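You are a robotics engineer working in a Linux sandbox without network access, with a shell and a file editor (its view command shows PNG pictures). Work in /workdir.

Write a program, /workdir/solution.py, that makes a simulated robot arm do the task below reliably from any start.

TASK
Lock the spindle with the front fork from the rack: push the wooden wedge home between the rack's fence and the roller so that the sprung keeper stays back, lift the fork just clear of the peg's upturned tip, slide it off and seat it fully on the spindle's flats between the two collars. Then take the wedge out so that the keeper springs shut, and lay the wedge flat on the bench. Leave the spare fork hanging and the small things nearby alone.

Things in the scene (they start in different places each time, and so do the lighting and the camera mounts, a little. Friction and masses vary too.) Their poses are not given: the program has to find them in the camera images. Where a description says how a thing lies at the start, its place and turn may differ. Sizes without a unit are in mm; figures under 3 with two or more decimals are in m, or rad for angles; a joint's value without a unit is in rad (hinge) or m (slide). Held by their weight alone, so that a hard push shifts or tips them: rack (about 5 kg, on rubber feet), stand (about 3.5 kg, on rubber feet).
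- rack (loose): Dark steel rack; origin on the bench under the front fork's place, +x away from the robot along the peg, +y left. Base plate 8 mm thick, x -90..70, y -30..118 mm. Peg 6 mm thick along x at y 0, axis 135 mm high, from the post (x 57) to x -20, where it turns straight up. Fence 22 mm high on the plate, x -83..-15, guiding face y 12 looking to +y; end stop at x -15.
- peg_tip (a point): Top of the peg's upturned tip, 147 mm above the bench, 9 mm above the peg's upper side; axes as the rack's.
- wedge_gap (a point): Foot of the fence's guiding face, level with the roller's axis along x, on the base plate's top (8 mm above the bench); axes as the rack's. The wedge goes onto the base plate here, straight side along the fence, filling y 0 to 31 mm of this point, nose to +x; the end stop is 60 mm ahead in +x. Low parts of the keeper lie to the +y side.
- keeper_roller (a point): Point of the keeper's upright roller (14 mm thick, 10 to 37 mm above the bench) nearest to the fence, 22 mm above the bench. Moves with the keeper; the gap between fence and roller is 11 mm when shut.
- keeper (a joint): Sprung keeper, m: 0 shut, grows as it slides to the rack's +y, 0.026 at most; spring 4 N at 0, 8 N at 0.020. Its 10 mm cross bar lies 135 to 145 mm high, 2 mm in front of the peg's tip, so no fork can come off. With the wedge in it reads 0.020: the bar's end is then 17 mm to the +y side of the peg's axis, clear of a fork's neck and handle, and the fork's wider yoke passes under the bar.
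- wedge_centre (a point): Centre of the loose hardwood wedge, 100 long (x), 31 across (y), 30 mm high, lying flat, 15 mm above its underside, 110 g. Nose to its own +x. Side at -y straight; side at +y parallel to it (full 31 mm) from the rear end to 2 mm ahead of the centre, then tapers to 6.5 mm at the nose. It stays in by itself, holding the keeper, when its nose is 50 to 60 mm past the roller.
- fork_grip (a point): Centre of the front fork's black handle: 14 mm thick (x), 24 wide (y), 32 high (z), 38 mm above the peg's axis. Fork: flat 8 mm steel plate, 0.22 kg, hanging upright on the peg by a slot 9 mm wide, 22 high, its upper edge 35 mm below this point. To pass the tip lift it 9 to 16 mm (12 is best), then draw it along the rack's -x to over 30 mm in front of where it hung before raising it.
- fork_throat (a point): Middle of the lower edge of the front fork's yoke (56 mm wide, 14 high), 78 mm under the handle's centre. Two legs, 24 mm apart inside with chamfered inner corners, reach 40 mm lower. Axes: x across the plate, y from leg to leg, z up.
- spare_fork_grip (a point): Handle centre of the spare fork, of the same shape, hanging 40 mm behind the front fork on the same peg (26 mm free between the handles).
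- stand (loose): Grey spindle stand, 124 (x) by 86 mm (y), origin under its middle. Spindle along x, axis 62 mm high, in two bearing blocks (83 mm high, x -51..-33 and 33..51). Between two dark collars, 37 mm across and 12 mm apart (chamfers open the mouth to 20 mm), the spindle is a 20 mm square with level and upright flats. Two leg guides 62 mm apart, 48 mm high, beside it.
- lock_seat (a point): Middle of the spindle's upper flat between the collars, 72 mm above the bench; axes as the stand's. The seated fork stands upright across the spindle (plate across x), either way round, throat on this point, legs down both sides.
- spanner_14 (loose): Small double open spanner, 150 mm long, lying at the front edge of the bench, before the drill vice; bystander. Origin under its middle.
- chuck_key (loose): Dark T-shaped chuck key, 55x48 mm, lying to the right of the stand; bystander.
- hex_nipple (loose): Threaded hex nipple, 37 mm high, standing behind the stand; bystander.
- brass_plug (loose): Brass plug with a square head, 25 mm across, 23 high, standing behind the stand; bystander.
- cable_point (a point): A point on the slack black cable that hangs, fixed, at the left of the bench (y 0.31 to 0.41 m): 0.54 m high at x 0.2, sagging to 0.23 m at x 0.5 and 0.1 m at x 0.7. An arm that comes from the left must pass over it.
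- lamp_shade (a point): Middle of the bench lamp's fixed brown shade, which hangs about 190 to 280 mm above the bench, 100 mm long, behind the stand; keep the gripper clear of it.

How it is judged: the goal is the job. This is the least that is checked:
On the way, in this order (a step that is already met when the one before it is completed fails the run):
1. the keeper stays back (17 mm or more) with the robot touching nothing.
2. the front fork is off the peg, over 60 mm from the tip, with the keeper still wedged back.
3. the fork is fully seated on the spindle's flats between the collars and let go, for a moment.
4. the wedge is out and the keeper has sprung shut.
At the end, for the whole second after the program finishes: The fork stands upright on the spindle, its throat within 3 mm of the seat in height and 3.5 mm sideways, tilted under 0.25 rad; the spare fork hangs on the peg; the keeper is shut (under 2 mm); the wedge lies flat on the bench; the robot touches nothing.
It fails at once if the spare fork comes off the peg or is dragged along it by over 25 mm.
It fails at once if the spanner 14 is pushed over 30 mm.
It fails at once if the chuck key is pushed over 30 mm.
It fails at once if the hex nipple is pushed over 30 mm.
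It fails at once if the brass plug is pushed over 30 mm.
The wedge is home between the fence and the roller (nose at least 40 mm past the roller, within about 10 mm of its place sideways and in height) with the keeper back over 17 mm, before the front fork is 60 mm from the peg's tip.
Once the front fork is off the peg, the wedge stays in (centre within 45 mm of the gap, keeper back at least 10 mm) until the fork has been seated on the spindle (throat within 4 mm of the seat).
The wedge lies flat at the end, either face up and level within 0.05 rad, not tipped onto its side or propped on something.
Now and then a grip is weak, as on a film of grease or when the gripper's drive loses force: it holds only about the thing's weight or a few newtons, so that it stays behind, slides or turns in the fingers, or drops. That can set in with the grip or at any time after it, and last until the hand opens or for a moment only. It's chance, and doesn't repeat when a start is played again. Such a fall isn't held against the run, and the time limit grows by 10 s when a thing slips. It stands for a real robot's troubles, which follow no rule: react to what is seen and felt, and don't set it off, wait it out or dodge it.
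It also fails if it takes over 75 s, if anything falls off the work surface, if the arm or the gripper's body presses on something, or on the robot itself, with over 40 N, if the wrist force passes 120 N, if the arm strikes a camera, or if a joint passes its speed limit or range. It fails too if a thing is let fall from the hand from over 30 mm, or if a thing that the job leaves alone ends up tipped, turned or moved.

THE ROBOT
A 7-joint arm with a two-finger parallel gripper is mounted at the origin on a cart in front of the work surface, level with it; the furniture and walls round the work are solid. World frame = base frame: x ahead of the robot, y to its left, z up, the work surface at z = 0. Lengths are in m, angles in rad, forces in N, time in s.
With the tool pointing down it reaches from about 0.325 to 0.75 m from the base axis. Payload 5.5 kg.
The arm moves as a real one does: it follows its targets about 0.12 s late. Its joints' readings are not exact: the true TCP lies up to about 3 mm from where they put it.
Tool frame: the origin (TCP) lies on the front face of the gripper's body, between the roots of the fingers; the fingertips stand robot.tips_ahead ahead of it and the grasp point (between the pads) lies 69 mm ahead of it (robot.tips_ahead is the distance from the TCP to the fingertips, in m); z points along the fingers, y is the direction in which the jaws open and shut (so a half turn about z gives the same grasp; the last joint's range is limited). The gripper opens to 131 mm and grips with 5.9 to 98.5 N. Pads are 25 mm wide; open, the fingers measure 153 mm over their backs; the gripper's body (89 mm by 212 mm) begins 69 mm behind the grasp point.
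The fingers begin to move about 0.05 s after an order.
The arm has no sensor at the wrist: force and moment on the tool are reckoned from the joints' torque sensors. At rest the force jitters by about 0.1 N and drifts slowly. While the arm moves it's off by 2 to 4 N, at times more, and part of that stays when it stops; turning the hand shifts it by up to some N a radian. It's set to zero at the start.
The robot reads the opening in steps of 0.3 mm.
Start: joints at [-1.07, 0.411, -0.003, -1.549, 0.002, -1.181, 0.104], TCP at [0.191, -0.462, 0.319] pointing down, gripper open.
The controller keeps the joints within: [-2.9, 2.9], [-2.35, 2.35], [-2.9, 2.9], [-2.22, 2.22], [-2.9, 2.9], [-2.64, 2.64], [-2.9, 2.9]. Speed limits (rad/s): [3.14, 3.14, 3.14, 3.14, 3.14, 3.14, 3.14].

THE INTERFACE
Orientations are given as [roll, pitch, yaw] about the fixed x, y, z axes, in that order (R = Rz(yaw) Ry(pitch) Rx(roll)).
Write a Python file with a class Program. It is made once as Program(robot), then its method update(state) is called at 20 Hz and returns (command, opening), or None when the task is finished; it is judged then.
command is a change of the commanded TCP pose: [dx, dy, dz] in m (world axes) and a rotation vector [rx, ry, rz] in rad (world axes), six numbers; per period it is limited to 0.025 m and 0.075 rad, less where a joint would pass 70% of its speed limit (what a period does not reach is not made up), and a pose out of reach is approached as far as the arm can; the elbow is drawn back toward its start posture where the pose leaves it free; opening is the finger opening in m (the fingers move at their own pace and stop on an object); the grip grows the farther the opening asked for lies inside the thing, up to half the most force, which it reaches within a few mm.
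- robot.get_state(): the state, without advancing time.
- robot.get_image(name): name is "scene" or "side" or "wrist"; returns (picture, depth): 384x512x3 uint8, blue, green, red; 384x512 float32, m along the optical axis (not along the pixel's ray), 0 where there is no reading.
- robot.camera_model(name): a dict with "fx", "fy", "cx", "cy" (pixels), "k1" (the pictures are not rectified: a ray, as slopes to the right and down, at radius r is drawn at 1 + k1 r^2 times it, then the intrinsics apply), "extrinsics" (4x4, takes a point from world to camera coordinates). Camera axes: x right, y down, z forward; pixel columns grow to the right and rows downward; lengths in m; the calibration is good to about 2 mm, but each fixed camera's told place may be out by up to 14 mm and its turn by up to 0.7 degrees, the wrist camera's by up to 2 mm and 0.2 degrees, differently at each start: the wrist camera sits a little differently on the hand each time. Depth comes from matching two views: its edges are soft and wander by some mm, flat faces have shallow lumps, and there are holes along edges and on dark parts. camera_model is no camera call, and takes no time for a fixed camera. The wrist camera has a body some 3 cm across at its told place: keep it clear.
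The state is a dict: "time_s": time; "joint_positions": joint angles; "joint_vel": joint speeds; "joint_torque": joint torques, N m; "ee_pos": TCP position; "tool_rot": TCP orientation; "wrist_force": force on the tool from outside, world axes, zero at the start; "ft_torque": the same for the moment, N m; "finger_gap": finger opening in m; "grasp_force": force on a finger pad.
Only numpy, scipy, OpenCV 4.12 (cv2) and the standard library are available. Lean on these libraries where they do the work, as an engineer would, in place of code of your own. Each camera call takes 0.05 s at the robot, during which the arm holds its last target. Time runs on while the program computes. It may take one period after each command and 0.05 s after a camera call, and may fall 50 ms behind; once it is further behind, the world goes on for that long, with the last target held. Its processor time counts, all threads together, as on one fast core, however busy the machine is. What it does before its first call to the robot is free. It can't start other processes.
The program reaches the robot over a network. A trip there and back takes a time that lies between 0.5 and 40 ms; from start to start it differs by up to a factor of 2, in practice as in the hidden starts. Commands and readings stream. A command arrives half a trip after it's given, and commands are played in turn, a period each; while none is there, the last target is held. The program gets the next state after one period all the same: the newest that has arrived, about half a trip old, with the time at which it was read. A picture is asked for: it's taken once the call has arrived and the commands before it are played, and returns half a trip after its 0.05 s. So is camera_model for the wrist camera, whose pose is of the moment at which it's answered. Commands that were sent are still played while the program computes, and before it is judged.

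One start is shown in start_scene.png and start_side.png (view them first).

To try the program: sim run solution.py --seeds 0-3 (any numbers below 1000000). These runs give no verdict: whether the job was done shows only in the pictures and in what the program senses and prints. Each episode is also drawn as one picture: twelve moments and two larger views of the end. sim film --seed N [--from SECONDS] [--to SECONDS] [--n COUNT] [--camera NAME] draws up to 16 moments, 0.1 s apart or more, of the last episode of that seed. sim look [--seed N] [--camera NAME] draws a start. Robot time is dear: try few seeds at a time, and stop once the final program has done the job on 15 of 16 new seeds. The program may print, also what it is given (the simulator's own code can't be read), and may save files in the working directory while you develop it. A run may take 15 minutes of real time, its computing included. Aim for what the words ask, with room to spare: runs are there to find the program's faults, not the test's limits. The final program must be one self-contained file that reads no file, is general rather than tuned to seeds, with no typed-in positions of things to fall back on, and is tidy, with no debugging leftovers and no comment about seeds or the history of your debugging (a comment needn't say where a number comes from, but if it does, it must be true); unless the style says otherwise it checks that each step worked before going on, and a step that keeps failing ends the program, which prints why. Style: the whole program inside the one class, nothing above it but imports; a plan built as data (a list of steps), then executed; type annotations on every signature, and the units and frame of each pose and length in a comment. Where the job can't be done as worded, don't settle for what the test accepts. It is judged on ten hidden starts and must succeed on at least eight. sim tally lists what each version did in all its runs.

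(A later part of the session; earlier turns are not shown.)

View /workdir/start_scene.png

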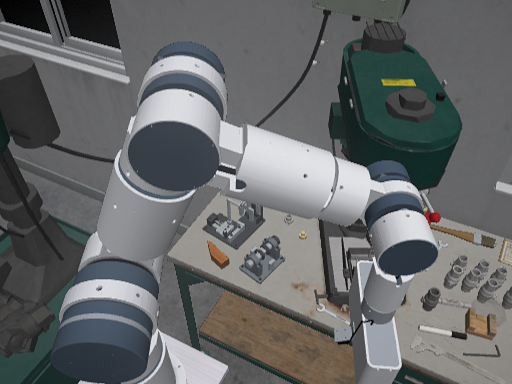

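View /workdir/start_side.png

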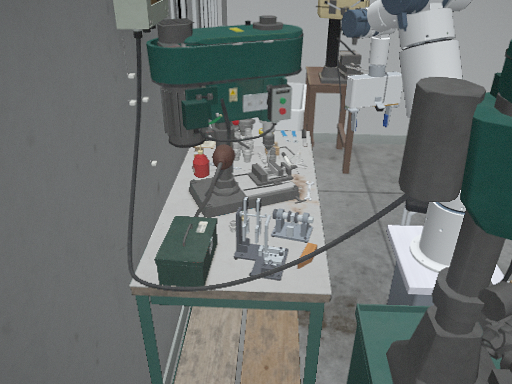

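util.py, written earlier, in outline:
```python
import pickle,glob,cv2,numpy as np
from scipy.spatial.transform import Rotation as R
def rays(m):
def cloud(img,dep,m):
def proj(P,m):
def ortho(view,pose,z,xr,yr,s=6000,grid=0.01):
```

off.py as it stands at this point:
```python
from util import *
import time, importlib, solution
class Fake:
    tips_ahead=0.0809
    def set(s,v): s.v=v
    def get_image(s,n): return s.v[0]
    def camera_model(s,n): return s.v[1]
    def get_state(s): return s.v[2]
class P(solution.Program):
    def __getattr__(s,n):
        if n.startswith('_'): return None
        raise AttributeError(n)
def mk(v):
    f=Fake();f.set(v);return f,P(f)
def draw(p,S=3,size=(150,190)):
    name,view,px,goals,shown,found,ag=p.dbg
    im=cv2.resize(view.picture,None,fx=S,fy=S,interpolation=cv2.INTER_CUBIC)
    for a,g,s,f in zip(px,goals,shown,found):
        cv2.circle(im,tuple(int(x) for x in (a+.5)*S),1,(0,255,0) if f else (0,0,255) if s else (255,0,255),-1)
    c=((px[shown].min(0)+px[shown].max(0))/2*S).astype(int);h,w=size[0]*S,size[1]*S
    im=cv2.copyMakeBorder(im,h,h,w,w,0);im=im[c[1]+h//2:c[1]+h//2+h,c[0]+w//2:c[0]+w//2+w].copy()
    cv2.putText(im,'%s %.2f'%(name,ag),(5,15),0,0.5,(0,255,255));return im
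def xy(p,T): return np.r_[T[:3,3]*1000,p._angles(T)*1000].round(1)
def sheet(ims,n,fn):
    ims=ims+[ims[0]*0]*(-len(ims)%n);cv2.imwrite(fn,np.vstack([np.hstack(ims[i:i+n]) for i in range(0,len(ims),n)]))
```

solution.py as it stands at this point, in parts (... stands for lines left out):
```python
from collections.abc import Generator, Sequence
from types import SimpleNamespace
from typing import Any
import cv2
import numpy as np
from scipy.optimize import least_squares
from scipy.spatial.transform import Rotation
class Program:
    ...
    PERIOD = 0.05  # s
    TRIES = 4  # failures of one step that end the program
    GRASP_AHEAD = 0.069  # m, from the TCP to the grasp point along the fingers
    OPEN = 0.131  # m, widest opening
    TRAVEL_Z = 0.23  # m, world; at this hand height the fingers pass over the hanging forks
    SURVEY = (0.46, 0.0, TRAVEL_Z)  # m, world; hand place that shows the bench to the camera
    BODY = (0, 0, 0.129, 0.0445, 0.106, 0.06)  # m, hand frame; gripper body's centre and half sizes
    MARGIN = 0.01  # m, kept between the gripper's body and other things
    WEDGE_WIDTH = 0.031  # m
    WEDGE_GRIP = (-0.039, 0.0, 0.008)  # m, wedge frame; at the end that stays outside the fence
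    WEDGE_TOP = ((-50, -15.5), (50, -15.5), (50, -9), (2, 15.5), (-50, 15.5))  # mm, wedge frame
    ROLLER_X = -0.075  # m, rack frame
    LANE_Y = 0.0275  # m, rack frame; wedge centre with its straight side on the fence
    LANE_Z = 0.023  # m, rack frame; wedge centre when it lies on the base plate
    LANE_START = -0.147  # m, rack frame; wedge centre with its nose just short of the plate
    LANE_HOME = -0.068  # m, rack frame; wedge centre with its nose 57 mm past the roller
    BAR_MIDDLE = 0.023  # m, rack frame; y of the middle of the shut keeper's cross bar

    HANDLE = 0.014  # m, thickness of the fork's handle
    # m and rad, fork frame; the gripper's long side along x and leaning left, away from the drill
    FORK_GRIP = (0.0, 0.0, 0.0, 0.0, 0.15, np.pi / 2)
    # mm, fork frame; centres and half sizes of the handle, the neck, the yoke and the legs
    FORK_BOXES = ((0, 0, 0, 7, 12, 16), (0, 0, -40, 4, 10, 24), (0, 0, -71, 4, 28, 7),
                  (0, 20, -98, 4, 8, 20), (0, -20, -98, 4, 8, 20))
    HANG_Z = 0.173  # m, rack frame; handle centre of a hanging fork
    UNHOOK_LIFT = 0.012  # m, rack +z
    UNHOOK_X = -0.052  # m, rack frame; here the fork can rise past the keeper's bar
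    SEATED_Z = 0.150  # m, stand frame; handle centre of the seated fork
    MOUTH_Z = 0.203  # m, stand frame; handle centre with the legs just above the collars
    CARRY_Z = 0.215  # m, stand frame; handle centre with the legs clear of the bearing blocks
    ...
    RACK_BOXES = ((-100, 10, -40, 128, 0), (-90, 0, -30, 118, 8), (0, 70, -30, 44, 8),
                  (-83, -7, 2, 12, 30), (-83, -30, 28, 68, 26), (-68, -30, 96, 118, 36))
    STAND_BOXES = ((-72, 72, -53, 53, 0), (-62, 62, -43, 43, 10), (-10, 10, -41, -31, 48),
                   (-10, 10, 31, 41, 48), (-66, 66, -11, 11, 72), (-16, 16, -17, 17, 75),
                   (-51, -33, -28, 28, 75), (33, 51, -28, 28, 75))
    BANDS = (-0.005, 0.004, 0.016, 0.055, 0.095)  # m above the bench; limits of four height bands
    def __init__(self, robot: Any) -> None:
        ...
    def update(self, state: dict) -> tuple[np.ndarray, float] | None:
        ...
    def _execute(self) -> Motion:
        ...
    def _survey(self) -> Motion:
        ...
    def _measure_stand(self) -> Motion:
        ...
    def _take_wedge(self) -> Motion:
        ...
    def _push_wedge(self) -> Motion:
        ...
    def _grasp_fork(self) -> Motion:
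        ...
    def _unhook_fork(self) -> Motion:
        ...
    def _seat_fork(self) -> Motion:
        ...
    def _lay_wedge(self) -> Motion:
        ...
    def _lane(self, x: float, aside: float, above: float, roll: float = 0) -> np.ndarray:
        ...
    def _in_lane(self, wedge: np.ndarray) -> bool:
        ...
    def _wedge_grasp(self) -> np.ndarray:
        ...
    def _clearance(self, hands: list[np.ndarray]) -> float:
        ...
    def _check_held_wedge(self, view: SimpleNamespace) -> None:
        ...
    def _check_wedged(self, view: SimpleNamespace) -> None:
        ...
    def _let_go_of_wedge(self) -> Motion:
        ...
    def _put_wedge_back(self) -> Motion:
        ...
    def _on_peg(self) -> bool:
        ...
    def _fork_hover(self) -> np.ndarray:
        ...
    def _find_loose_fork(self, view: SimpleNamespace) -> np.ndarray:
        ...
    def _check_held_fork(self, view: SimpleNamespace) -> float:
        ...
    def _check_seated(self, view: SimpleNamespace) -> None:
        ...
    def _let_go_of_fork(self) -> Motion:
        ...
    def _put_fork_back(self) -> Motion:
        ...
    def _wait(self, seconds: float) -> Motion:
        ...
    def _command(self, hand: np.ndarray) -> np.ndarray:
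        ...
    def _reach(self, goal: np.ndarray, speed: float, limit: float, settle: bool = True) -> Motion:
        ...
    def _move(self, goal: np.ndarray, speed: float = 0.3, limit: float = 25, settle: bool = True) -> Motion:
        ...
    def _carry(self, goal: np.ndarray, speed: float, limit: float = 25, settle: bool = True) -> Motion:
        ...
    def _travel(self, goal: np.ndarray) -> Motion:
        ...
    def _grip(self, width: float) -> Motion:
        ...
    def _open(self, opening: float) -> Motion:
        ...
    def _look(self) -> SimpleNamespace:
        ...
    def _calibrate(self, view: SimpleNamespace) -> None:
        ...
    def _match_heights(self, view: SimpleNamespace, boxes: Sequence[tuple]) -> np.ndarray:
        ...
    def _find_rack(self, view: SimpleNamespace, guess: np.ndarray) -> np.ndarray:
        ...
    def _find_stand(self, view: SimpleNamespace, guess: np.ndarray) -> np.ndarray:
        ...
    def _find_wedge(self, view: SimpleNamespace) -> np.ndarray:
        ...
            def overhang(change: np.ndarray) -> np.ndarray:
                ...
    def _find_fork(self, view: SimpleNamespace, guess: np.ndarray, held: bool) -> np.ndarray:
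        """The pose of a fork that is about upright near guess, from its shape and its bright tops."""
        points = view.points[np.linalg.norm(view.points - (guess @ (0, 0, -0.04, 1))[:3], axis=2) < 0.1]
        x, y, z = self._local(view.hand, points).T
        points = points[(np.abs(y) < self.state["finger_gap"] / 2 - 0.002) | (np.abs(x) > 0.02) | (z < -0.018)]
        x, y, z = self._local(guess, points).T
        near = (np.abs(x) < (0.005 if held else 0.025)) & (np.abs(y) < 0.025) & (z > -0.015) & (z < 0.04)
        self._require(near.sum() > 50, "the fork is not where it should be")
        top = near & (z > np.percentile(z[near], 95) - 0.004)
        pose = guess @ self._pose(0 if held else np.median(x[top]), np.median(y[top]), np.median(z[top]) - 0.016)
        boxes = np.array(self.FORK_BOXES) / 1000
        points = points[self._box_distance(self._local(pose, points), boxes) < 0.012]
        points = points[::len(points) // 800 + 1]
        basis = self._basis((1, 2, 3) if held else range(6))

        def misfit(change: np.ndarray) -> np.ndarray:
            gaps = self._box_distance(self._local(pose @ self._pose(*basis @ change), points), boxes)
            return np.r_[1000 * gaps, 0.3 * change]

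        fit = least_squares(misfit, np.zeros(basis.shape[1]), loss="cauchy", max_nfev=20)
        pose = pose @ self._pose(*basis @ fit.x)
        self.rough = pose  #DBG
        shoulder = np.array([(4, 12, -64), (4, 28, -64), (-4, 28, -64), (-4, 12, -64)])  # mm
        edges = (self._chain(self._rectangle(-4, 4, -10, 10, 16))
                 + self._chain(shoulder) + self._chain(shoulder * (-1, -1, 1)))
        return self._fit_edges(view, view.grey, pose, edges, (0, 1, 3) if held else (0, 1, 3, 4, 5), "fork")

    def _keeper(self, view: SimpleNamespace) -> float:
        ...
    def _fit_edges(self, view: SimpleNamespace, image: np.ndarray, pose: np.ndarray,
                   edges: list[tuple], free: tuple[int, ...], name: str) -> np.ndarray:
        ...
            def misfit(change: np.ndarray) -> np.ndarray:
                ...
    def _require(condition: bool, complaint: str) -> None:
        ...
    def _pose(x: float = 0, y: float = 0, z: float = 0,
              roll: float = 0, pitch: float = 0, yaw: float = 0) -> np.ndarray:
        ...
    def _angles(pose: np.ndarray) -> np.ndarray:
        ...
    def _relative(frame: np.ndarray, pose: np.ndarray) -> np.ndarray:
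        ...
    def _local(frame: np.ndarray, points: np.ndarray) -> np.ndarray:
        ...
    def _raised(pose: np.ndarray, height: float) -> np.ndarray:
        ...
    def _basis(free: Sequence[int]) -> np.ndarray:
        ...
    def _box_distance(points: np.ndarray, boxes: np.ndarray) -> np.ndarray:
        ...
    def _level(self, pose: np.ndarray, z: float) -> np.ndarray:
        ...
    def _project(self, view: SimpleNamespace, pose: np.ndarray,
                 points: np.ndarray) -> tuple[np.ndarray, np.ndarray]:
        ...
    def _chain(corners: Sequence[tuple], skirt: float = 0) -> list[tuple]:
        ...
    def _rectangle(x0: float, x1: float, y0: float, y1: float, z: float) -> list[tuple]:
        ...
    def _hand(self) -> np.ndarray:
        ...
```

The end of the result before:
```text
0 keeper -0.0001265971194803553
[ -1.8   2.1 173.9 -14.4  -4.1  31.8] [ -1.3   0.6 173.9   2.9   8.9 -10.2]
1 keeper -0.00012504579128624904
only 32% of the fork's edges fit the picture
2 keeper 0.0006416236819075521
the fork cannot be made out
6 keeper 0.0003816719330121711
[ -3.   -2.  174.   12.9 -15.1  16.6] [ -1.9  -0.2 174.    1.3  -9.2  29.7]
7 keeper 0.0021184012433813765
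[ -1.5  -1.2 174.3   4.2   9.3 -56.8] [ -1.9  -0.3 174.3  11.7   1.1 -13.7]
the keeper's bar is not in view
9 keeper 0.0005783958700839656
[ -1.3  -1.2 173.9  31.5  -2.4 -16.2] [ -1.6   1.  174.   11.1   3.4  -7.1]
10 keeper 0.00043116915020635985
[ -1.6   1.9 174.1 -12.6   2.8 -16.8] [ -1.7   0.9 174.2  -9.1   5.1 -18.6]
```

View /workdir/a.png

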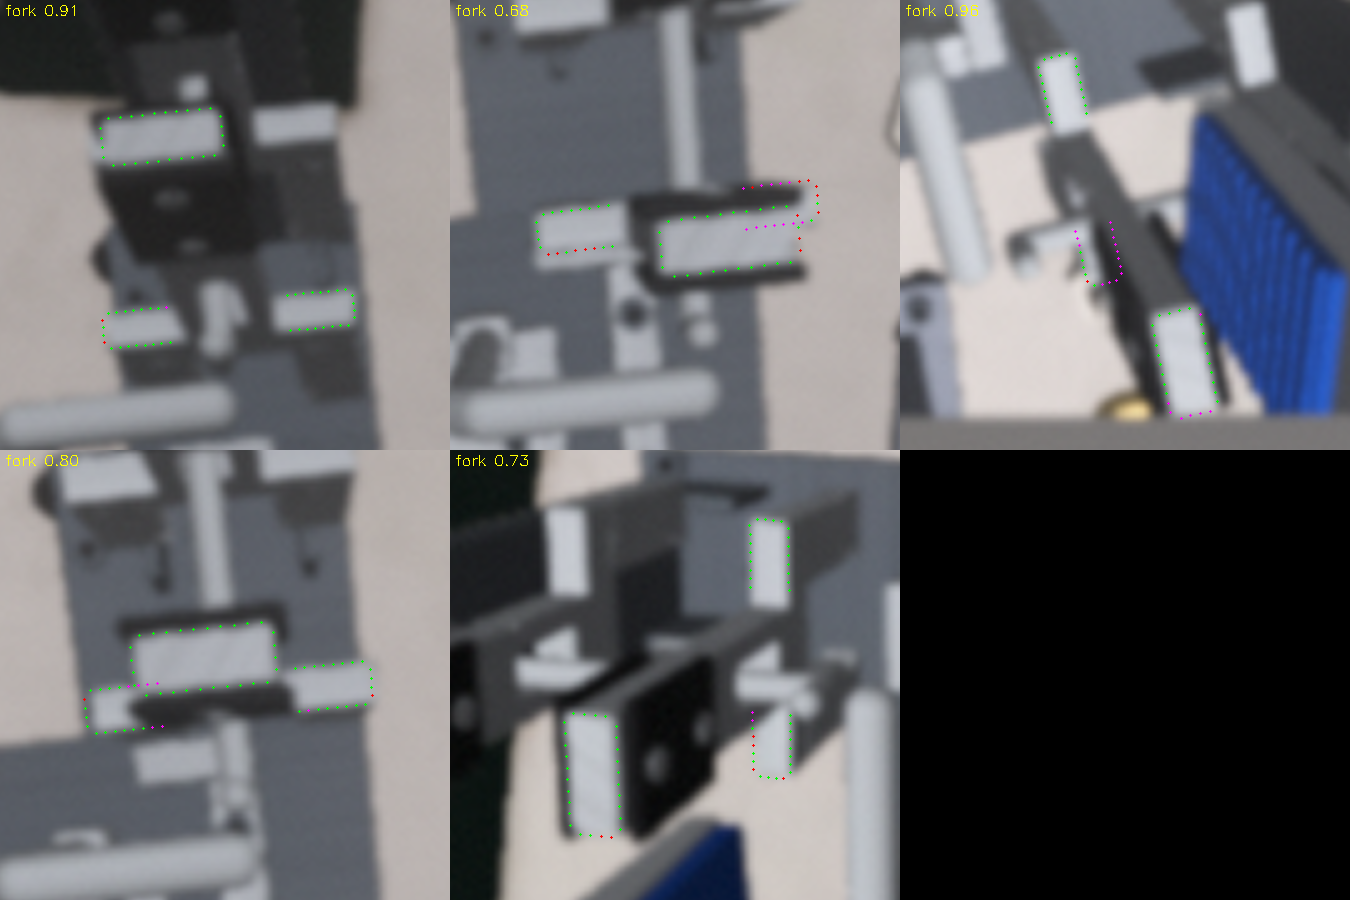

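```bash
cd /workdir; sed -i 's/self._rectangle(-4, 4, -10, 10, 16)/self._rectangle(-4, 4, -10, 10, 17)/; s/np.median(z\[top\]) - 0.016/np.median(z[top]) - 0.017/; s/FORK_BOXES = ((0, 0, 0, 7, 12, 16)/FORK_BOXES = ((0, 0, 0.5, 7, 12, 16.5)/' solution.py
cat > show.py <<'E'
from util import *
import sys
k=sys.argv[1] if len(sys.argv)>1 else '-1'
fn='d/r_%s.pkl'%k if len(k)>5 else sorted(glob.glob('d/r_*'))[int(k)]
d=pickle.load(open(fn,'rb'));print(fn);print('\n'.join(d['notes']))
ims=[]
for i,v in enumerate(d['views']):
    im=v[0][0][:290].copy();cv2.putText(im,'v%d %.1f %s'%(i,v[2]['time_s'],v[3]['step']),(5,15),0,0.5,(0,0,255),2);ims.append(im)
ims+=[ims[0]*0]*(-len(ims)%4);cv2.imwrite('a.png',np.vstack([np.hstack(ims[i:i+4]) for i in range(0,len(ims),4)]))
E
python3 mkdbg.py; sim run dbg.py --seeds 2; python3 show.py
```

View /workdir/a.png

```text
seed 2: ran (40.58 s, 0.45 s of it while the program computed)
  peaks (forces smoothed over 0.04 s; joint_speed as a share of its limit): {'wrist_N': 35.06, 'joint_speed': 0.42}
  printed:
    17.4 s: 'push wedge home' failed: the hand met over 30 N of resistance
    24.6 s: 'push wedge home' failed: the hand met over 15 N of resistance
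    31.9 s: 'push wedge home' failed: the hand met over 30 N of resistance
    38.4 s: 'push wedge home' failed: the hand met over 30 N of resistance
    Giving up: 'push wedge home' failed 4 times.
    log 1799222089640
seed 2 drawn, picture: /workdir/pics/film_14_2.png
1 run
d/r_1799222089640.pkl
0.0 STEP survey
3.0   v0 finger pads 460.7 -4.6 235.8 -0.4 -13.6 -0.9 ag 0.74 | rack 460.7 -4.6 235.8 -0.4 -13.6 -0.9 | stand 460.7 -4.6 235.8 -0.4 -13.6 -0.9 | hand -0.7 -1.3 0.1 -0.0 0.0 0.0
3.0   v1 rack 615.9 41.4 0.9 0.0 0.0 -155.6 ag 0.94 | rack 615.9 41.4 0.9 0.0 0.0 -155.6 | stand 615.9 41.4 0.9 0.0 0.0 -155.6 | hand 151.2 44.8 -236.9 -1.8 13.6 -154.6
3.0   v1 stand 512.4 -88.1 0.9 0.0 0.0 70.5 ag 0.94 | rack -82.2 -143.9 0.0 0.0 0.0 226.1 | stand 512.4 -88.1 0.9 0.0 0.0 70.5 | hand 47.8 -84.7 -235.6 1.3 13.6 71.5
3.0   v1 wedge 441.0 78.2 14.9 16.7 9.3 1054.4 ag 1.00 | rack -178.5 9.2 14.0 16.7 9.3 1209.9 | stand -59.5 170.8 14.0 16.7 9.3 983.8 | hand -23.6 81.4 -220.5 28.8 15.8 1055.5
3.7 STEP measure stand
6.8   v2 stand 512.7 -87.7 0.6 0.0 0.0 72.7 ag 0.95 | rack -82.0 -143.5 -0.3 0.0 0.0 228.3 | stand 0.4 0.3 -0.3 0.0 0.0 2.2 | hand 24.4 -1.0 -158.2 151.0 -0.9 -1569.3
6.8 STEP pick up wedge
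10.1   v3 wedge 440.0 77.3 15.2 -2.2 -1.9 1053.4 ag 0.74 | rack -179.3 8.3 14.3 -2.2 -1.9 1209.0 | stand -60.5 169.9 14.6 -2.2 -1.9 980.7 | hand 37.7 0.4 -47.5 -1.2 -1.9 -1.2
12.8   v4 wedge 439.4 77.1 26.1 -3.8 4.6 1068.5 ag 0.72 | rack -179.9 7.9 25.2 -3.8 4.6 1224.1 | stand -61.1 169.6 25.5 -3.8 4.6 995.8 | hand 38.5 -0.1 -7.9 -3.9 3.1 14.4
12.8 STEP push wedge home
15.3   v5 rack 615.3 42.1 0.9 0.0 0.0 -155.6 ag 0.80 | rack -0.8 0.6 -0.0 0.0 0.0 -0.1 | stand 111.7 122.0 0.3 0.0 0.0 -228.4 | hand 185.2 -26.9 -34.0 0.5 2.3 14.3
15.3   v5 wedge 475.3 93.1 26.6 -11.7 -0.4 -156.2 ag 0.70 | rack -146.2 28.7 25.7 -11.7 -0.4 -0.6 | stand -24.2 183.1 26.0 -11.7 -0.4 -228.9 | hand 38.7 -0.3 -8.0 -11.2 1.9 13.7
18.2 STEP pick up wedge
19.1   v6 wedge 521.8 84.8 23.5 -3.1 -19.4 -151.9 ag 0.82 | rack -99.0 27.7 22.6 -3.1 -19.4 3.8 | stand 21.6 171.4 22.9 -3.1 -19.4 -224.6 | hand 42.3 -0.4 -46.6 -2.7 -20.1 0.3
22.3   v7 wedge 474.5 93.2 25.3 -3.3 1.3 -142.4 ag 0.65 | rack -147.0 28.7 24.4 -3.3 1.3 13.3 | stand -25.0 183.2 24.7 -3.3 1.3 -215.1 | hand 39.2 -0.3 -7.8 -3.7 -19.0 12.2
22.3 STEP push wedge home
23.2   v8 rack 615.2 42.4 0.7 0.0 0.0 -156.0 ag 0.80 | rack -0.1 0.3 -0.2 0.0 0.0 -0.3 | stand 111.7 122.3 0.1 0.0 0.0 -228.7 | hand 187.4 -27.4 -31.1 0.2 -19.5 13.0
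23.2   v8 wedge 474.2 93.9 26.8 -5.4 -0.1 -156.8 ag 0.67 | rack -147.3 29.0 26.1 -5.4 -0.1 -0.9 | stand -25.2 183.9 26.2 -5.4 -0.1 -229.6 | hand 39.2 -0.3 -7.8 -5.2 -19.6 12.1
26.1 STEP pick up wedge
26.6   v9 wedge 481.0 93.7 15.2 -2.8 -2.2 -160.4 ag 0.87 | rack -140.6 29.8 14.5 -2.8 -2.2 -4.5 | stand -18.5 183.2 14.6 -2.8 -2.2 -233.1 | hand 37.3 -0.2 -54.4 -2.7 -3.5 -5.2
29.2   v10 wedge 479.3 94.6 26.4 -1.9 -2.5 -159.5 ag 0.63 | rack -142.4 30.5 25.7 -1.9 -2.5 -3.5 | stand -20.1 184.3 25.8 -1.9 -2.5 -232.2 | hand 38.1 0.3 -7.6 -2.1 -4.4 1.0
29.2 STEP push wedge home
29.9   v11 rack 614.9 42.4 0.5 0.0 0.0 -155.0 ag 0.80 | rack -0.3 -0.0 -0.2 0.0 0.0 1.0 | stand 111.4 122.3 -0.1 0.0 0.0 -227.7 | hand 184.7 -29.4 -33.8 1.2 -3.7 0.6
29.9   v11 wedge 475.9 93.8 27.3 1.4 -0.4 -141.5 ag 0.59 | rack -145.3 29.3 26.8 1.4 -0.4 13.5 | stand -23.6 183.7 26.7 1.4 -0.4 -214.2 | hand 39.3 -0.2 -7.6 2.6 -4.1 14.1
32.7 STEP pick up wedge
33.2   v12 wedge 513.3 86.2 23.1 -5.5 -24.2 -151.9 ag 0.87 | rack -107.2 27.7 22.6 -5.5 -24.2 3.1 | stand 13.2 173.4 22.5 -5.5 -24.2 -224.6 | hand 42.2 -1.0 -46.7 -5.4 -25.7 2.8
35.8   v13 wedge 472.8 93.9 24.5 -3.8 0.2 -150.8 ag 0.63 | rack -148.4 29.0 23.9 -3.8 0.2 4.2 | stand -26.6 184.1 23.9 -3.8 0.2 -223.5 | hand 38.1 0.3 -7.8 -3.9 -26.2 3.9
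35.8 STEP push wedge home
36.4   v14 rack 615.1 42.3 0.6 0.0 0.0 -156.4 ag 0.79 | rack 0.2 -0.1 0.1 0.0 0.0 -1.4 | stand 111.5 122.2 -0.0 0.0 0.0 -229.1 | hand 186.5 -28.7 -29.6 0.1 -26.7 2.2
36.4   v14 wedge 474.1 93.8 26.3 -4.3 1.2 -143.6 ag 0.74 | rack -147.3 29.0 25.8 -4.3 1.2 12.8 | stand -25.3 183.8 25.7 -4.3 1.2 -216.3 | hand 38.6 -0.1 -7.8 -4.6 -25.5 15.0
```

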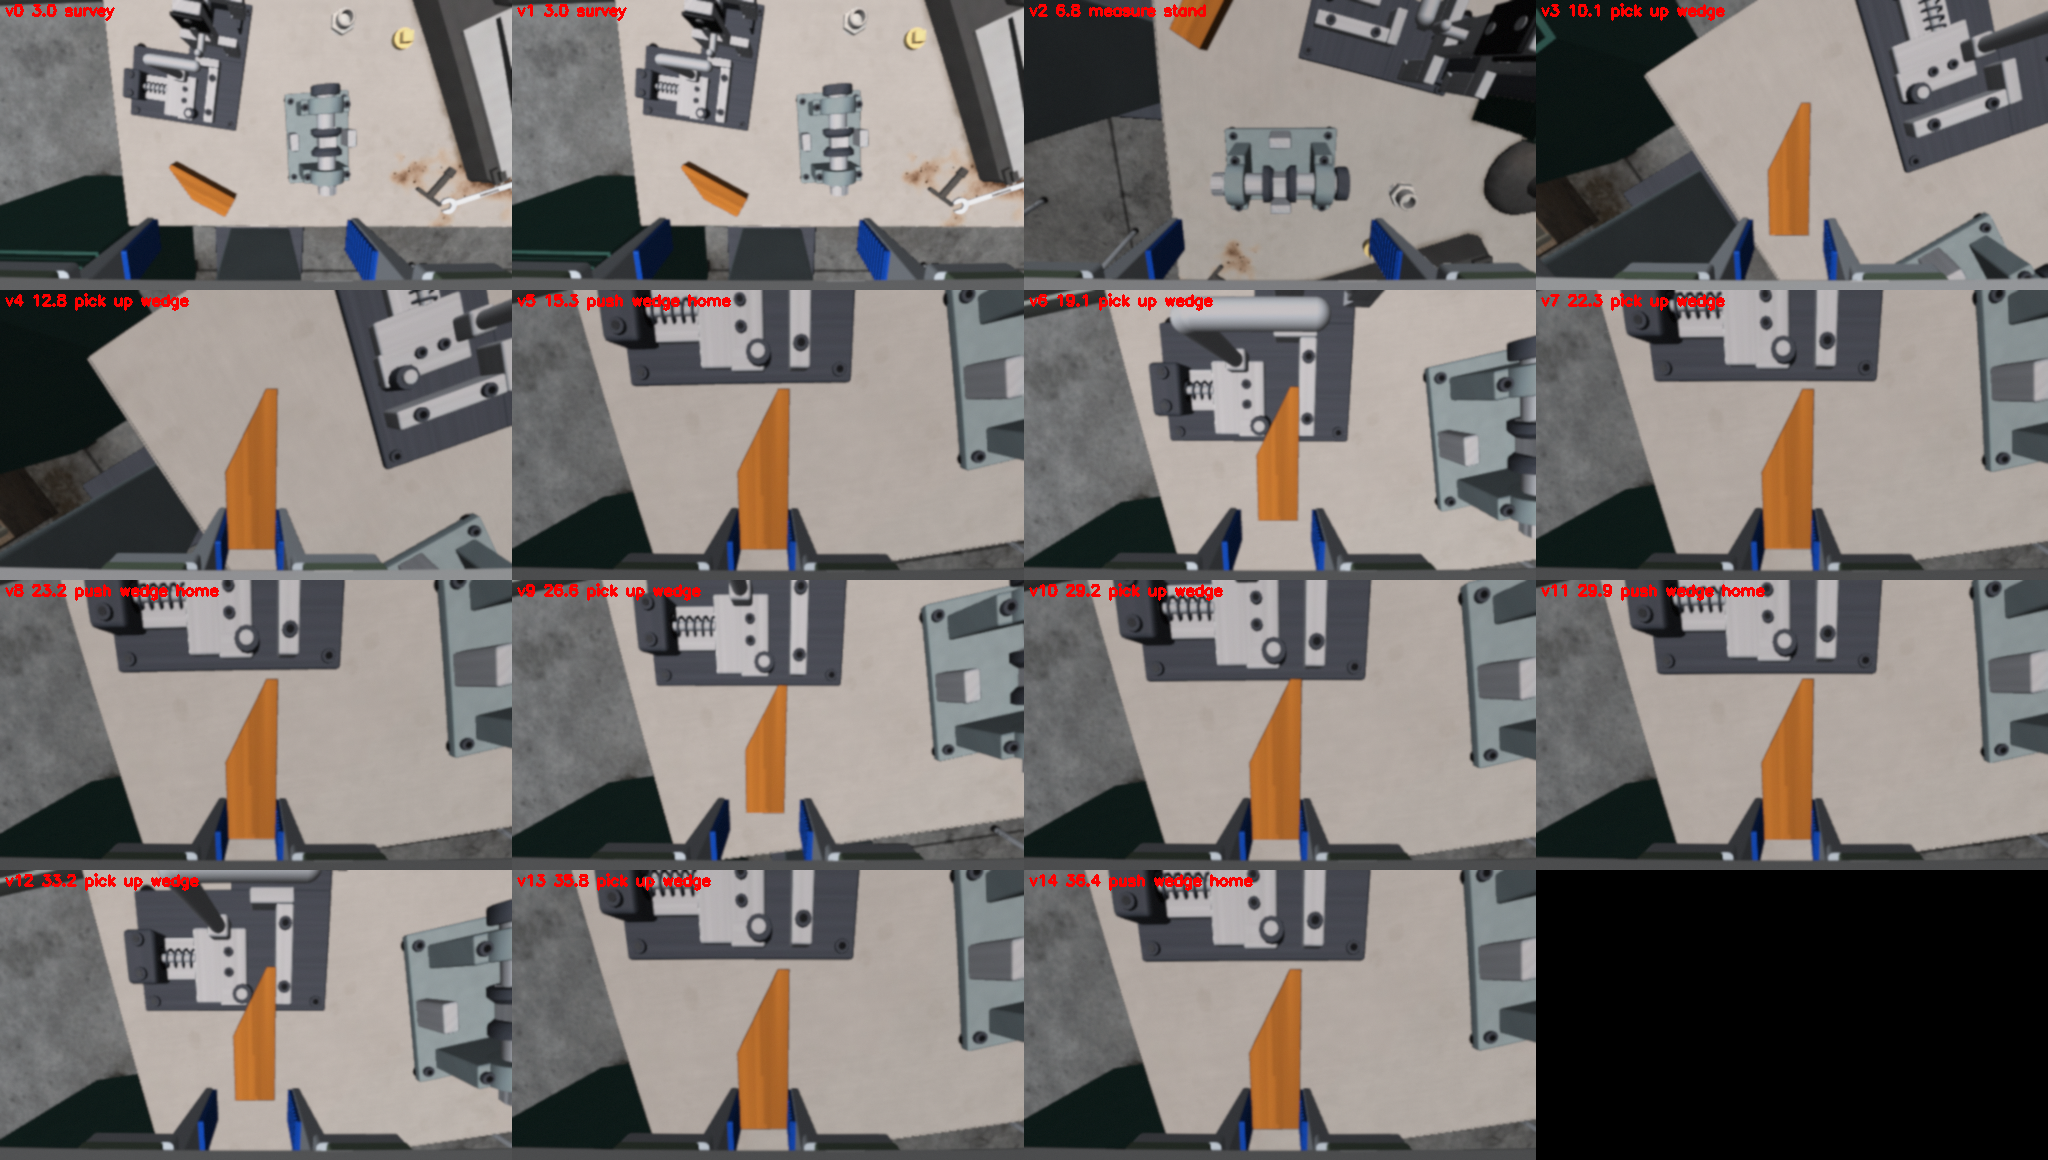

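```bash
cd /workdir; cat > fl.py <<'E'
from off import *
import sys
k=sys.argv[1];fn='d/r_%s.pkl'%k if len(k)>5 else sorted(glob.glob('d/r_*'))[int(k)]
d=pickle.load(open(fn,'rb'));f,p=mk(d['views'][0])
fr=d['views'][-1][3][sys.argv[4] if len(sys.argv)>4 else 'rack']
for s,T,op,step in d['log'][::int(sys.argv[5]) if len(sys.argv)>5 else 1]:
    if float(sys.argv[2])<=s['time_s']<=float(sys.argv[3]):
        p.state=s;H=p._relative(fr,p._hand());G=p._relative(fr,T)
        print('%.2f'%s['time_s'],xy(p,G)[:3],xy(p,H),'F',(fr[:3,:3].T@s['wrist_force']).round(1),'M',(fr[:3,:3].T@s['ft_torque']).round(2),'%.1f %.1f'%(s['finger_gap']*1000,s['grasp_force']))
E
python3 fl.py -1 15.2 17.8; echo; python3 fl.py -1 23.2 24.8
cat > t4.py <<'E'
from off import *
d=pickle.load(open(sorted(glob.glob('d/r_*'))[-1],'rb'));ims=[]
for k in (3,5,10):
    V=d['views'][k];f,p=mk(V);p.camera_shift=V[3]['shift'];v=p._look();T=p._find_wedge(v)
    m=dict(V[1]);m['extrinsics']=np.linalg.inv(v.camera);c=T@[0,0,.015,1]
    ims.append(ortho((V[0],m),(c[0],c[1],p._angles(T)[2]),c[2],(-.056,.056),(-.022,.022),10000,0.005))
    n,_,px,g,sh,fo,ag=p.dbg
cv2.imwrite('a.png',np.hstack(ims))
E
python3 t4.py
```

View /workdir/a.png

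```text
15.22 [-183.3   29.8   33.7] [-184.5   29.4   33.9   -0.8   -2.1  -15.2] F [-1.7  0.4 -0.6] M [-0.04 -0.02 -0.13] 30.7 49.2
15.33 [-182.3   30.2   33.3] [-184.6   29.5   34.    -0.3   -2.2  -14.8] F [-1.3  0.8 -1. ] M [-0.01 -0.   -0.09] 30.7 49.2
15.38 [-182.3   30.2   33.3] [-184.4   29.6   34.    -0.2   -2.   -15. ] F [-0.7  0.8 -0.1] M [-0.07  0.07 -0.02] 30.7 49.2
15.43 [-182.3   30.2   33.3] [-184.    29.7   33.7   -0.5   -1.5  -14.7] F [0.2 0.7 0.3] M [-0.05  0.   -0.01] 30.7 49.2
15.48 [-182.3   30.2   33.3] [-184.1   29.4   33.1   -1.3    0.1  -14.8] F [-1.3  0.9  2. ] M [-0.3   0.05 -0.09] 30.7 49.2
15.53 [-182.3   30.2   33.3] [-183.6   29.6   32.8   -1.2    0.3  -14.6] F [-1.8  0.9  0.7] M [-0.18  0.01 -0.13] 30.7 49.2
15.58 [-182.3   30.2   33.3] [-182.8   30.1   32.9   -0.6   -0.8  -14.4] F [-2.   0.7  0.1] M [-0.1  -0.02 -0.15] 30.7 49.2
15.63 [-182.3   30.2   33.3] [-181.9   30.5   33.1    0.1   -2.1  -13.9] F [-1.   0.3 -0.9] M [ 0.03 -0.05 -0.1 ] 30.7 49.2
15.68 [-182.3   30.2   33.3] [-181.8   30.6   33.3    0.3   -2.4  -14. ] F [-0.7  0.2 -0.8] M [ 0.03 -0.01 -0.07] 30.7 49.2
15.73 [-182.3   30.2   33.3] [-182.    30.5   33.3    0.1   -2.   -14.1] F [-1.2 -0.5 -0.9] M [ 0.05 -0.01 -0.08] 30.7 49.2
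15.78 [-182.3   30.2   33.3] [-182.2   30.4   33.3    0.1   -1.7  -14.1] F [-1.5  0.2 -1.2] M [ 0.03 -0.01 -0.1 ] 30.7 49.2
15.83 [-181.5   30.2   33.3] [-182.3   30.4   33.3    0.    -1.6  -14.1] F [-1.6  0.7 -1.4] M [ 0.03 -0.03 -0.13] 30.7 49.2
15.88 [-179.3   30.2   33.2] [-182.3   30.4   33.3    0.    -1.7  -14.1] F [-1.6  1.  -1.1] M [-0.01 -0.02 -0.13] 30.7 49.2
15.93 [-175.8   30.2   33.1] [-182.2   30.4   33.3   -0.1   -1.4  -13.9] F [-2.2  0.8 -1. ] M [-0.02  0.   -0.13] 30.7 49.2
15.98 [-171.6   30.2   33.1] [-181.6   30.4   33.2   -0.2   -1.3  -13.5] F [-1.2  1.3  0.3] M [-0.04 -0.02 -0.1 ] 30.7 49.2
16.03 [-167.    30.2   33. ] [-181.1   29.7   32.7   -0.9   -0.2  -13.8] F [-3.6  0.5  0.4] M [-0.17  0.12 -0.17] 30.7 49.2
16.08 [-162.8   30.2   32.9] [-178.5   29.4   33.    -0.6   -0.5  -14.4] F [-2.5  0.1 -2. ] M [-0.07  0.17 -0.07] 30.7 49.2
16.13 [-159.3   30.2   32.8] [-173.1   30.2   34.6    1.6   -4.   -14.2] F [-1.9 -0.4 -2.4] M [ 0.16  0.02 -0.1 ] 30.7 49.2
16.18 [-157.1   30.2   32.8] [-167.2   31.    35.6    3.3   -7.2  -14.2] F [0.6 1.5 0.1] M [-0.01 -0.04 -0.02] 30.7 49.2
16.23 [-156.3   30.2   32.8] [-162.7   31.    35.4    3.3   -7.4  -14.4] F [ 1.  -1.2 -1.4] M [ 0.14 -0.02  0.04] 30.7 49.2
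16.28 [-156.1   30.2   32.8] [-160.2   30.3   34.6    2.1   -4.8  -15.9] F [-1.5 -1.2 -1.2] M [-0.17  0.31 -0.1 ] 30.7 49.2
16.33 [-155.4   30.2   32.7] [-158.7   29.5   33.6    0.7   -2.3  -16.7] F [-3.7  0.2 -0.8] M [-0.38  0.41 -0.29] 30.7 49.2
16.38 [-154.2   30.1   32.7] [-157.8   29.2   33.    -0.2   -0.9  -16.9] F [-4.1 -1.5 -0.6] M [-0.42  0.52 -0.29] 30.7 49.2
16.43 [-152.7   30.1   32.7] [-157.6   29.1   32.7   -0.9    0.4  -16.7] F [-4.9 -0.7  0.3] M [-0.56  0.77 -0.29] 30.7 49.2
16.48 [-150.7   30.    32.7] [-157.5   29.1   32.6   -1.4    1.9  -16.6] F [-6.3 -1.9  2.2] M [-0.71  1.24 -0.26] 30.7 49.2
16.53 [-148.4   29.9   32.6] [-157.3   29.    32.5   -1.8    3.6  -16.4] F [-8.2 -2.3  1.6] M [-0.71  1.61 -0.31] 30.7 49.2
16.58 [-145.7   29.8   32.6] [-156.6   29.    32.3   -2.1    5.2  -16.1] F [-10.8  -1.3   0.7] M [-0.77  1.89 -0.41] 30.7 49.2
16.63 [-142.8   29.7   32.5] [-155.3   29.    32.1   -2.3    6.1  -15.9] F [-10.6  -2.6  -0.4] M [-0.68  2.02 -0.39] 30.7 49.2
16.68 [-139.7   29.6   32.4] [-153.6   29.    31.9   -2.4    7.1  -15.4] F [-11.2  -2.8  -0.2] M [-0.51  2.37 -0.26] 30.7 49.2
16.73 [-136.4   29.5   32.4] [-151.8   28.9   31.7   -2.7    8.6  -15.2] F [-14.   -2.6   2. ] M [-0.39  2.73 -0.27] 30.7 49.2
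16.78 [-133.    29.4   32.3] [-149.8   28.8   31.6   -2.8   10.2  -14.9] F [-17.   -2.4   4.6] M [-0.26  3.13 -0.27] 30.7 49.3
16.83 [-129.6   29.3   32.2] [-147.6   28.8   31.5   -3.    11.8  -14.3] F [-19.8  -1.    7.8] M [-0.21  3.61 -0.23] 30.7 49.3
16.88 [-126.2   29.2   32.2] [-145.3   28.8   31.3   -3.2   13.7  -13.6] F [-23.   -0.3  10.6] M [-0.01  4.23 -0.11] 30.7 49.3
16.93 [-122.9   29.1   32.1] [-143.2   28.7   31.    -3.5   16.4  -13.1] F [-26.1   0.2  13.2] M [ 0.05  4.99 -0.07] 30.7 49.3
16.98 [-119.8   28.9   32. ] [-141.4   28.6   30.7   -3.9   19.3  -12.9] F [-27.7   1.4  13.2] M [0.42 5.87 0.09] 30.7 49.3
17.03 [-140.    28.5   30.5] [-139.    28.4   30.5   -4.3   21.5  -12.2] F [-31.5   1.4  15. ] M [0.58 6.37 0.1 ] 30.7 49.3
17.08 [-140.    28.5   30.5] [-136.7   28.3   30.2   -4.5   23.3  -11.8] F [-32.1   2.7  18.9] M [0.42 6.7  0.12] 30.7 49.3
17.13 [-140.    28.5   30.5] [-136.    28.2   29.9   -4.2   23.6  -11.9] F [-24.9   3.5  18.8] M [0.78 4.96 0.17] 30.7 49.3
17.18 [-140.    28.5   30.5] [-136.2   28.4   29.9   -5.2   21.7  -11.6] F [-10.7  -1.5  17.5] M [-0.5   1.47 -0.03] 30.7 49.3
17.23 [-140.    28.5   30.5] [-136.3   28.1   29.7   -5.1   20.8  -10.7] F [-5.1  4.  15.1] M [0.88 0.18 0.14] 30.7 49.3
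17.28 [-140.    28.5   30.5] [-136.3   28.3   29.7   -5.4   19.6  -10.7] F [-0.4 -0.7 10.6] M [-0.31 -0.7   0.03] 30.7 49.2
17.33 [-140.    28.5   30.5] [-136.3   28.3   29.7   -5.9   19.   -10.4] F [ 0.7 -0.8  9.7] M [-0.35 -1.01 -0.05] 30.7 49.2
17.38 [-140.    28.5   30.5] [-136.4   28.4   29.7   -6.3   18.6  -10.4] F [ 2.1 -2.3  8.3] M [-0.68 -1.32 -0.12] 30.7 49.2
17.43 [-140.    28.5   30.5] [-136.4   28.3   29.7   -6.4   18.6  -10.4] F [ 2.2 -2.1  8.3] M [-0.53 -1.32 -0.11] 30.7 49.2
17.48 [-140.    28.5   30.5] [-138.4   28.6   28.8   -6.3   22.7  -10.6] F [ 0.1 -1.2 -0.9] M [0.1  0.07 0.07] 35.9 0.0
17.53 [-140.    28.5   30.5] [-140.    29.2   28.1   -6.    25.4  -10.4] F [ 0.5  1.3 -0.1] M [0.02 0.05 0.07] 43.0 0.0
17.58 [-140.    28.5   30.5] [-140.4   29.1   28.3   -6.    25.6  -10.3] F [ 0.3 -0.5  0.3] M [0.04 0.04 0.06] 45.5 0.0
17.63 [-140.    28.5   30.5] [-140.3   28.8   28.7   -6.    24.8  -10.6] F [ 0.9 -0.1  0.1] M [0.03 0.02 0.07] 46.6 0.0
17.68 [-140.    28.5   30.5] [-140.2   28.7   29.2   -5.6   23.9  -10.9] F [ 0.5  0.3 -0.1] M [0.02 0.02 0.05] 46.9 0.0
17.73 [-140.    28.5   30.5] [-140.    28.7   29.7   -5.2   23.1  -11.2] F [ 0.2  0.3 -0.2] M [ 0.03 -0.03  0.02] 46.9 0.0
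17.78 [-140.2   28.5   31.7] [-140.    28.7   29.9   -4.9   22.7  -11.4] F [-0.7  0.5  0.2] M [ 0.01 -0.04 -0.04] 46.9 0.0

23.25 [-183.5   30.4   34.1] [-185.9   30.1   35.    -0.3   19.3  -13.9] F [-0.6 -0.1 -0. ] M [-0.04 -0.01 -0.05] 30.7 49.2
23.30 [-182.7   30.5   33.8] [-185.8   30.2   35.1   -0.3   19.2  -14. ] F [-1.3 -0.1 -0.3] M [-0.07  0.   -0.07] 30.7 49.2
23.35 [-182.7   30.5   33.8] [-185.2   30.5   35.3    0.1   18.8  -14. ] F [-1.6  0.2 -0.9] M [-0.04  0.02 -0.1 ] 30.7 49.3
23.40 [-182.7   30.5   33.8] [-183.7   31.3   35.9    1.3   16.8  -13.9] F [-1.9 -0.2 -0.6] M [ 0.07 -0.06 -0.13] 30.7 49.2
23.45 [-182.7   30.5   33.8] [-182.3   31.4   36.3    2.1   15.1  -14.8] F [-1.  -1.2 -0.7] M [ 0.12 -0.09 -0.08] 30.7 49.2
23.50 [-182.7   30.5   33.8] [-181.5   30.9   36.5    1.6   14.4  -15.1] F [-1.5 -1.7 -0. ] M [-0.01 -0.09 -0.12] 30.7 49.2
23.55 [-182.7   30.5   33.8] [-181.5   30.7   36.5    1.4   14.8  -14.9] F [-1.6 -0.8 -0.1] M [-0.06 -0.05 -0.12] 30.7 49.2
23.60 [-182.7   30.5   33.8] [-181.6   31.    36.2    1.7   15.3  -14.3] F [-1.4 -0.6 -0.4] M [ 0.03 -0.04 -0.1 ] 30.7 49.2
23.65 [-182.7   30.5   33.8] [-181.9   31.2   35.7    1.5   16.4  -13.6] F [-0.9  0.2 -1.1] M [ 0.04 -0.03 -0.07] 30.7 49.2
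23.70 [-182.7   30.5   33.8] [-182.2   31.    35.2    1.    17.5  -13.4] F [-1.2 -0.1 -0.1] M [-0.06 -0.01 -0.06] 30.7 49.2
23.75 [-182.7   30.5   33.8] [-182.3   31.    34.8    0.7   18.1  -13.3] F [-1.  -0.4 -0.1] M [-0.02 -0.04 -0.08] 30.7 49.2
23.80 [-182.7   30.5   33.8] [-182.5   30.8   34.5    0.4   18.7  -13.3] F [-1.3 -1.2  0.7] M [-0.08 -0.02 -0.08] 30.7 49.2
23.85 [-182.7   30.5   33.8] [-182.6   30.7   34.3    0.1   19.1  -13.2] F [-0.5 -1.   1.4] M [-0.15  0.01 -0.03] 30.7 49.2
23.90 [-181.9   30.5   33.8] [-182.6   30.8   34.1    0.1   19.3  -13.1] F [-0.6 -0.3  2. ] M [-0.19  0.01 -0.04] 30.7 49.2
23.95 [-179.7   30.5   33.7] [-182.6   30.7   34.    -0.1   19.5  -13.1] F [-0.2  0.3  1.8] M [-0.21  0.03  0.  ] 30.7 49.3
24.00 [-176.2   30.5   33.7] [-182.6   30.7   33.9   -0.2   19.7  -12.9] F [-0.3  0.6  1.3] M [-0.17  0.02 -0.01] 30.7 49.2
24.05 [-172.    30.5   33.6] [-182.3   30.6   33.8   -0.5   20.7  -12.7] F [-1.2  0.4  1.5] M [-0.2   0.1  -0.02] 30.7 49.2
24.10 [-167.5   30.5   33.5] [-180.5   30.7   33.8   -0.6   20.9  -12.8] F [-1.8 -0.   0.5] M [-0.09  0.02 -0.08] 31.0 28.6
24.15 [-163.2   30.5   33.4] [-177.3   30.8   33.8   -0.5   20.7  -13.3] F [0.6 1.5 0.6] M [ 0.27  0.75 -0.01] 30.7 49.2
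24.20 [-178.1   30.6   33.2] [-177.1   30.6   33.2   -2.    28.3  -13.4] F [-15.9   4.4   9.5] M [1.13 3.22 0.25] 30.7 49.3
24.25 [-178.1   30.6   33.2] [-176.7   30.7   32.3   -3.    35.7  -15. ] F [-23.4   6.3  13.4] M [1.27 5.1  0.12] 30.7 49.3
24.30 [-178.1   30.6   33.2] [-176.6   30.3   31.4   -3.4   37.6  -14.7] F [-18.3   5.3   9.3] M [1.58 3.52 0.26] 30.7 49.3
24.35 [-178.1   30.6   33.2] [-176.6   30.5   32.    -3.6   35.7  -14.7] F [-9.9  1.4  6. ] M [ 0.52  2.1  -0.01] 30.7 49.2
24.40 [-178.1   30.6   33.2] [-176.8   30.    31.2   -4.1   34.6  -13.8] F [-3.8  0.1  0.9] M [0.43 0.69 0.1 ] 30.7 49.2
24.45 [-178.1   30.6   33.2] [-177.    30.    30.8   -3.9   34.1  -13.8] F [-2.7  1.4  2.2] M [0.32 0.38 0.06] 30.7 49.2
24.50 [-178.1   30.6   33.2] [-176.9   29.9   31.1   -3.8   33.1  -13.8] F [-1.9  1.   1.1] M [0.21 0.31 0.01] 30.7 49.2
24.55 [-178.1   30.6   32.7] [-177.1   29.9   30.7   -3.8   32.8  -13.3] F [-0.4  0.8  2.6] M [ 0.15 -0.15  0.08] 30.7 49.2
24.60 [-178.1   30.6   31.5] [-177.1   30.    31.    -3.5   31.7  -13.6] F [0.6 0.1 1.3] M [-0.13 -0.16  0.01] 30.7 49.2
24.65 [-178.1   30.6   29.7] [-177.5   30.1   31.2   -3.3   31.5  -13.3] F [ 0.5 -0.9  0.7] M [-0.07 -0.06  0.04] 30.7 49.2
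24.70 [-178.1   30.6   27.7] [-177.7   30.3   31.1   -3.1   31.   -12.8] F [ 0.4 -1.2 -0. ] M [-0.04  0.01  0.05] 30.7 49.2
24.75 [-178.1   30.6   25.8] [-177.8   30.4   30.8   -2.8   30.   -12.7] F [-1.7 -1.   1.4] M [-0.14  0.15 -0.08] 30.7 49.2
24.80 [-178.1   30.6   24.6] [-177.6   30.5   30.5   -2.2   28.4  -12.5] F [-2.7 -1.7  2.3] M [-0.1   0.3  -0.05] 30.7 49.2
```

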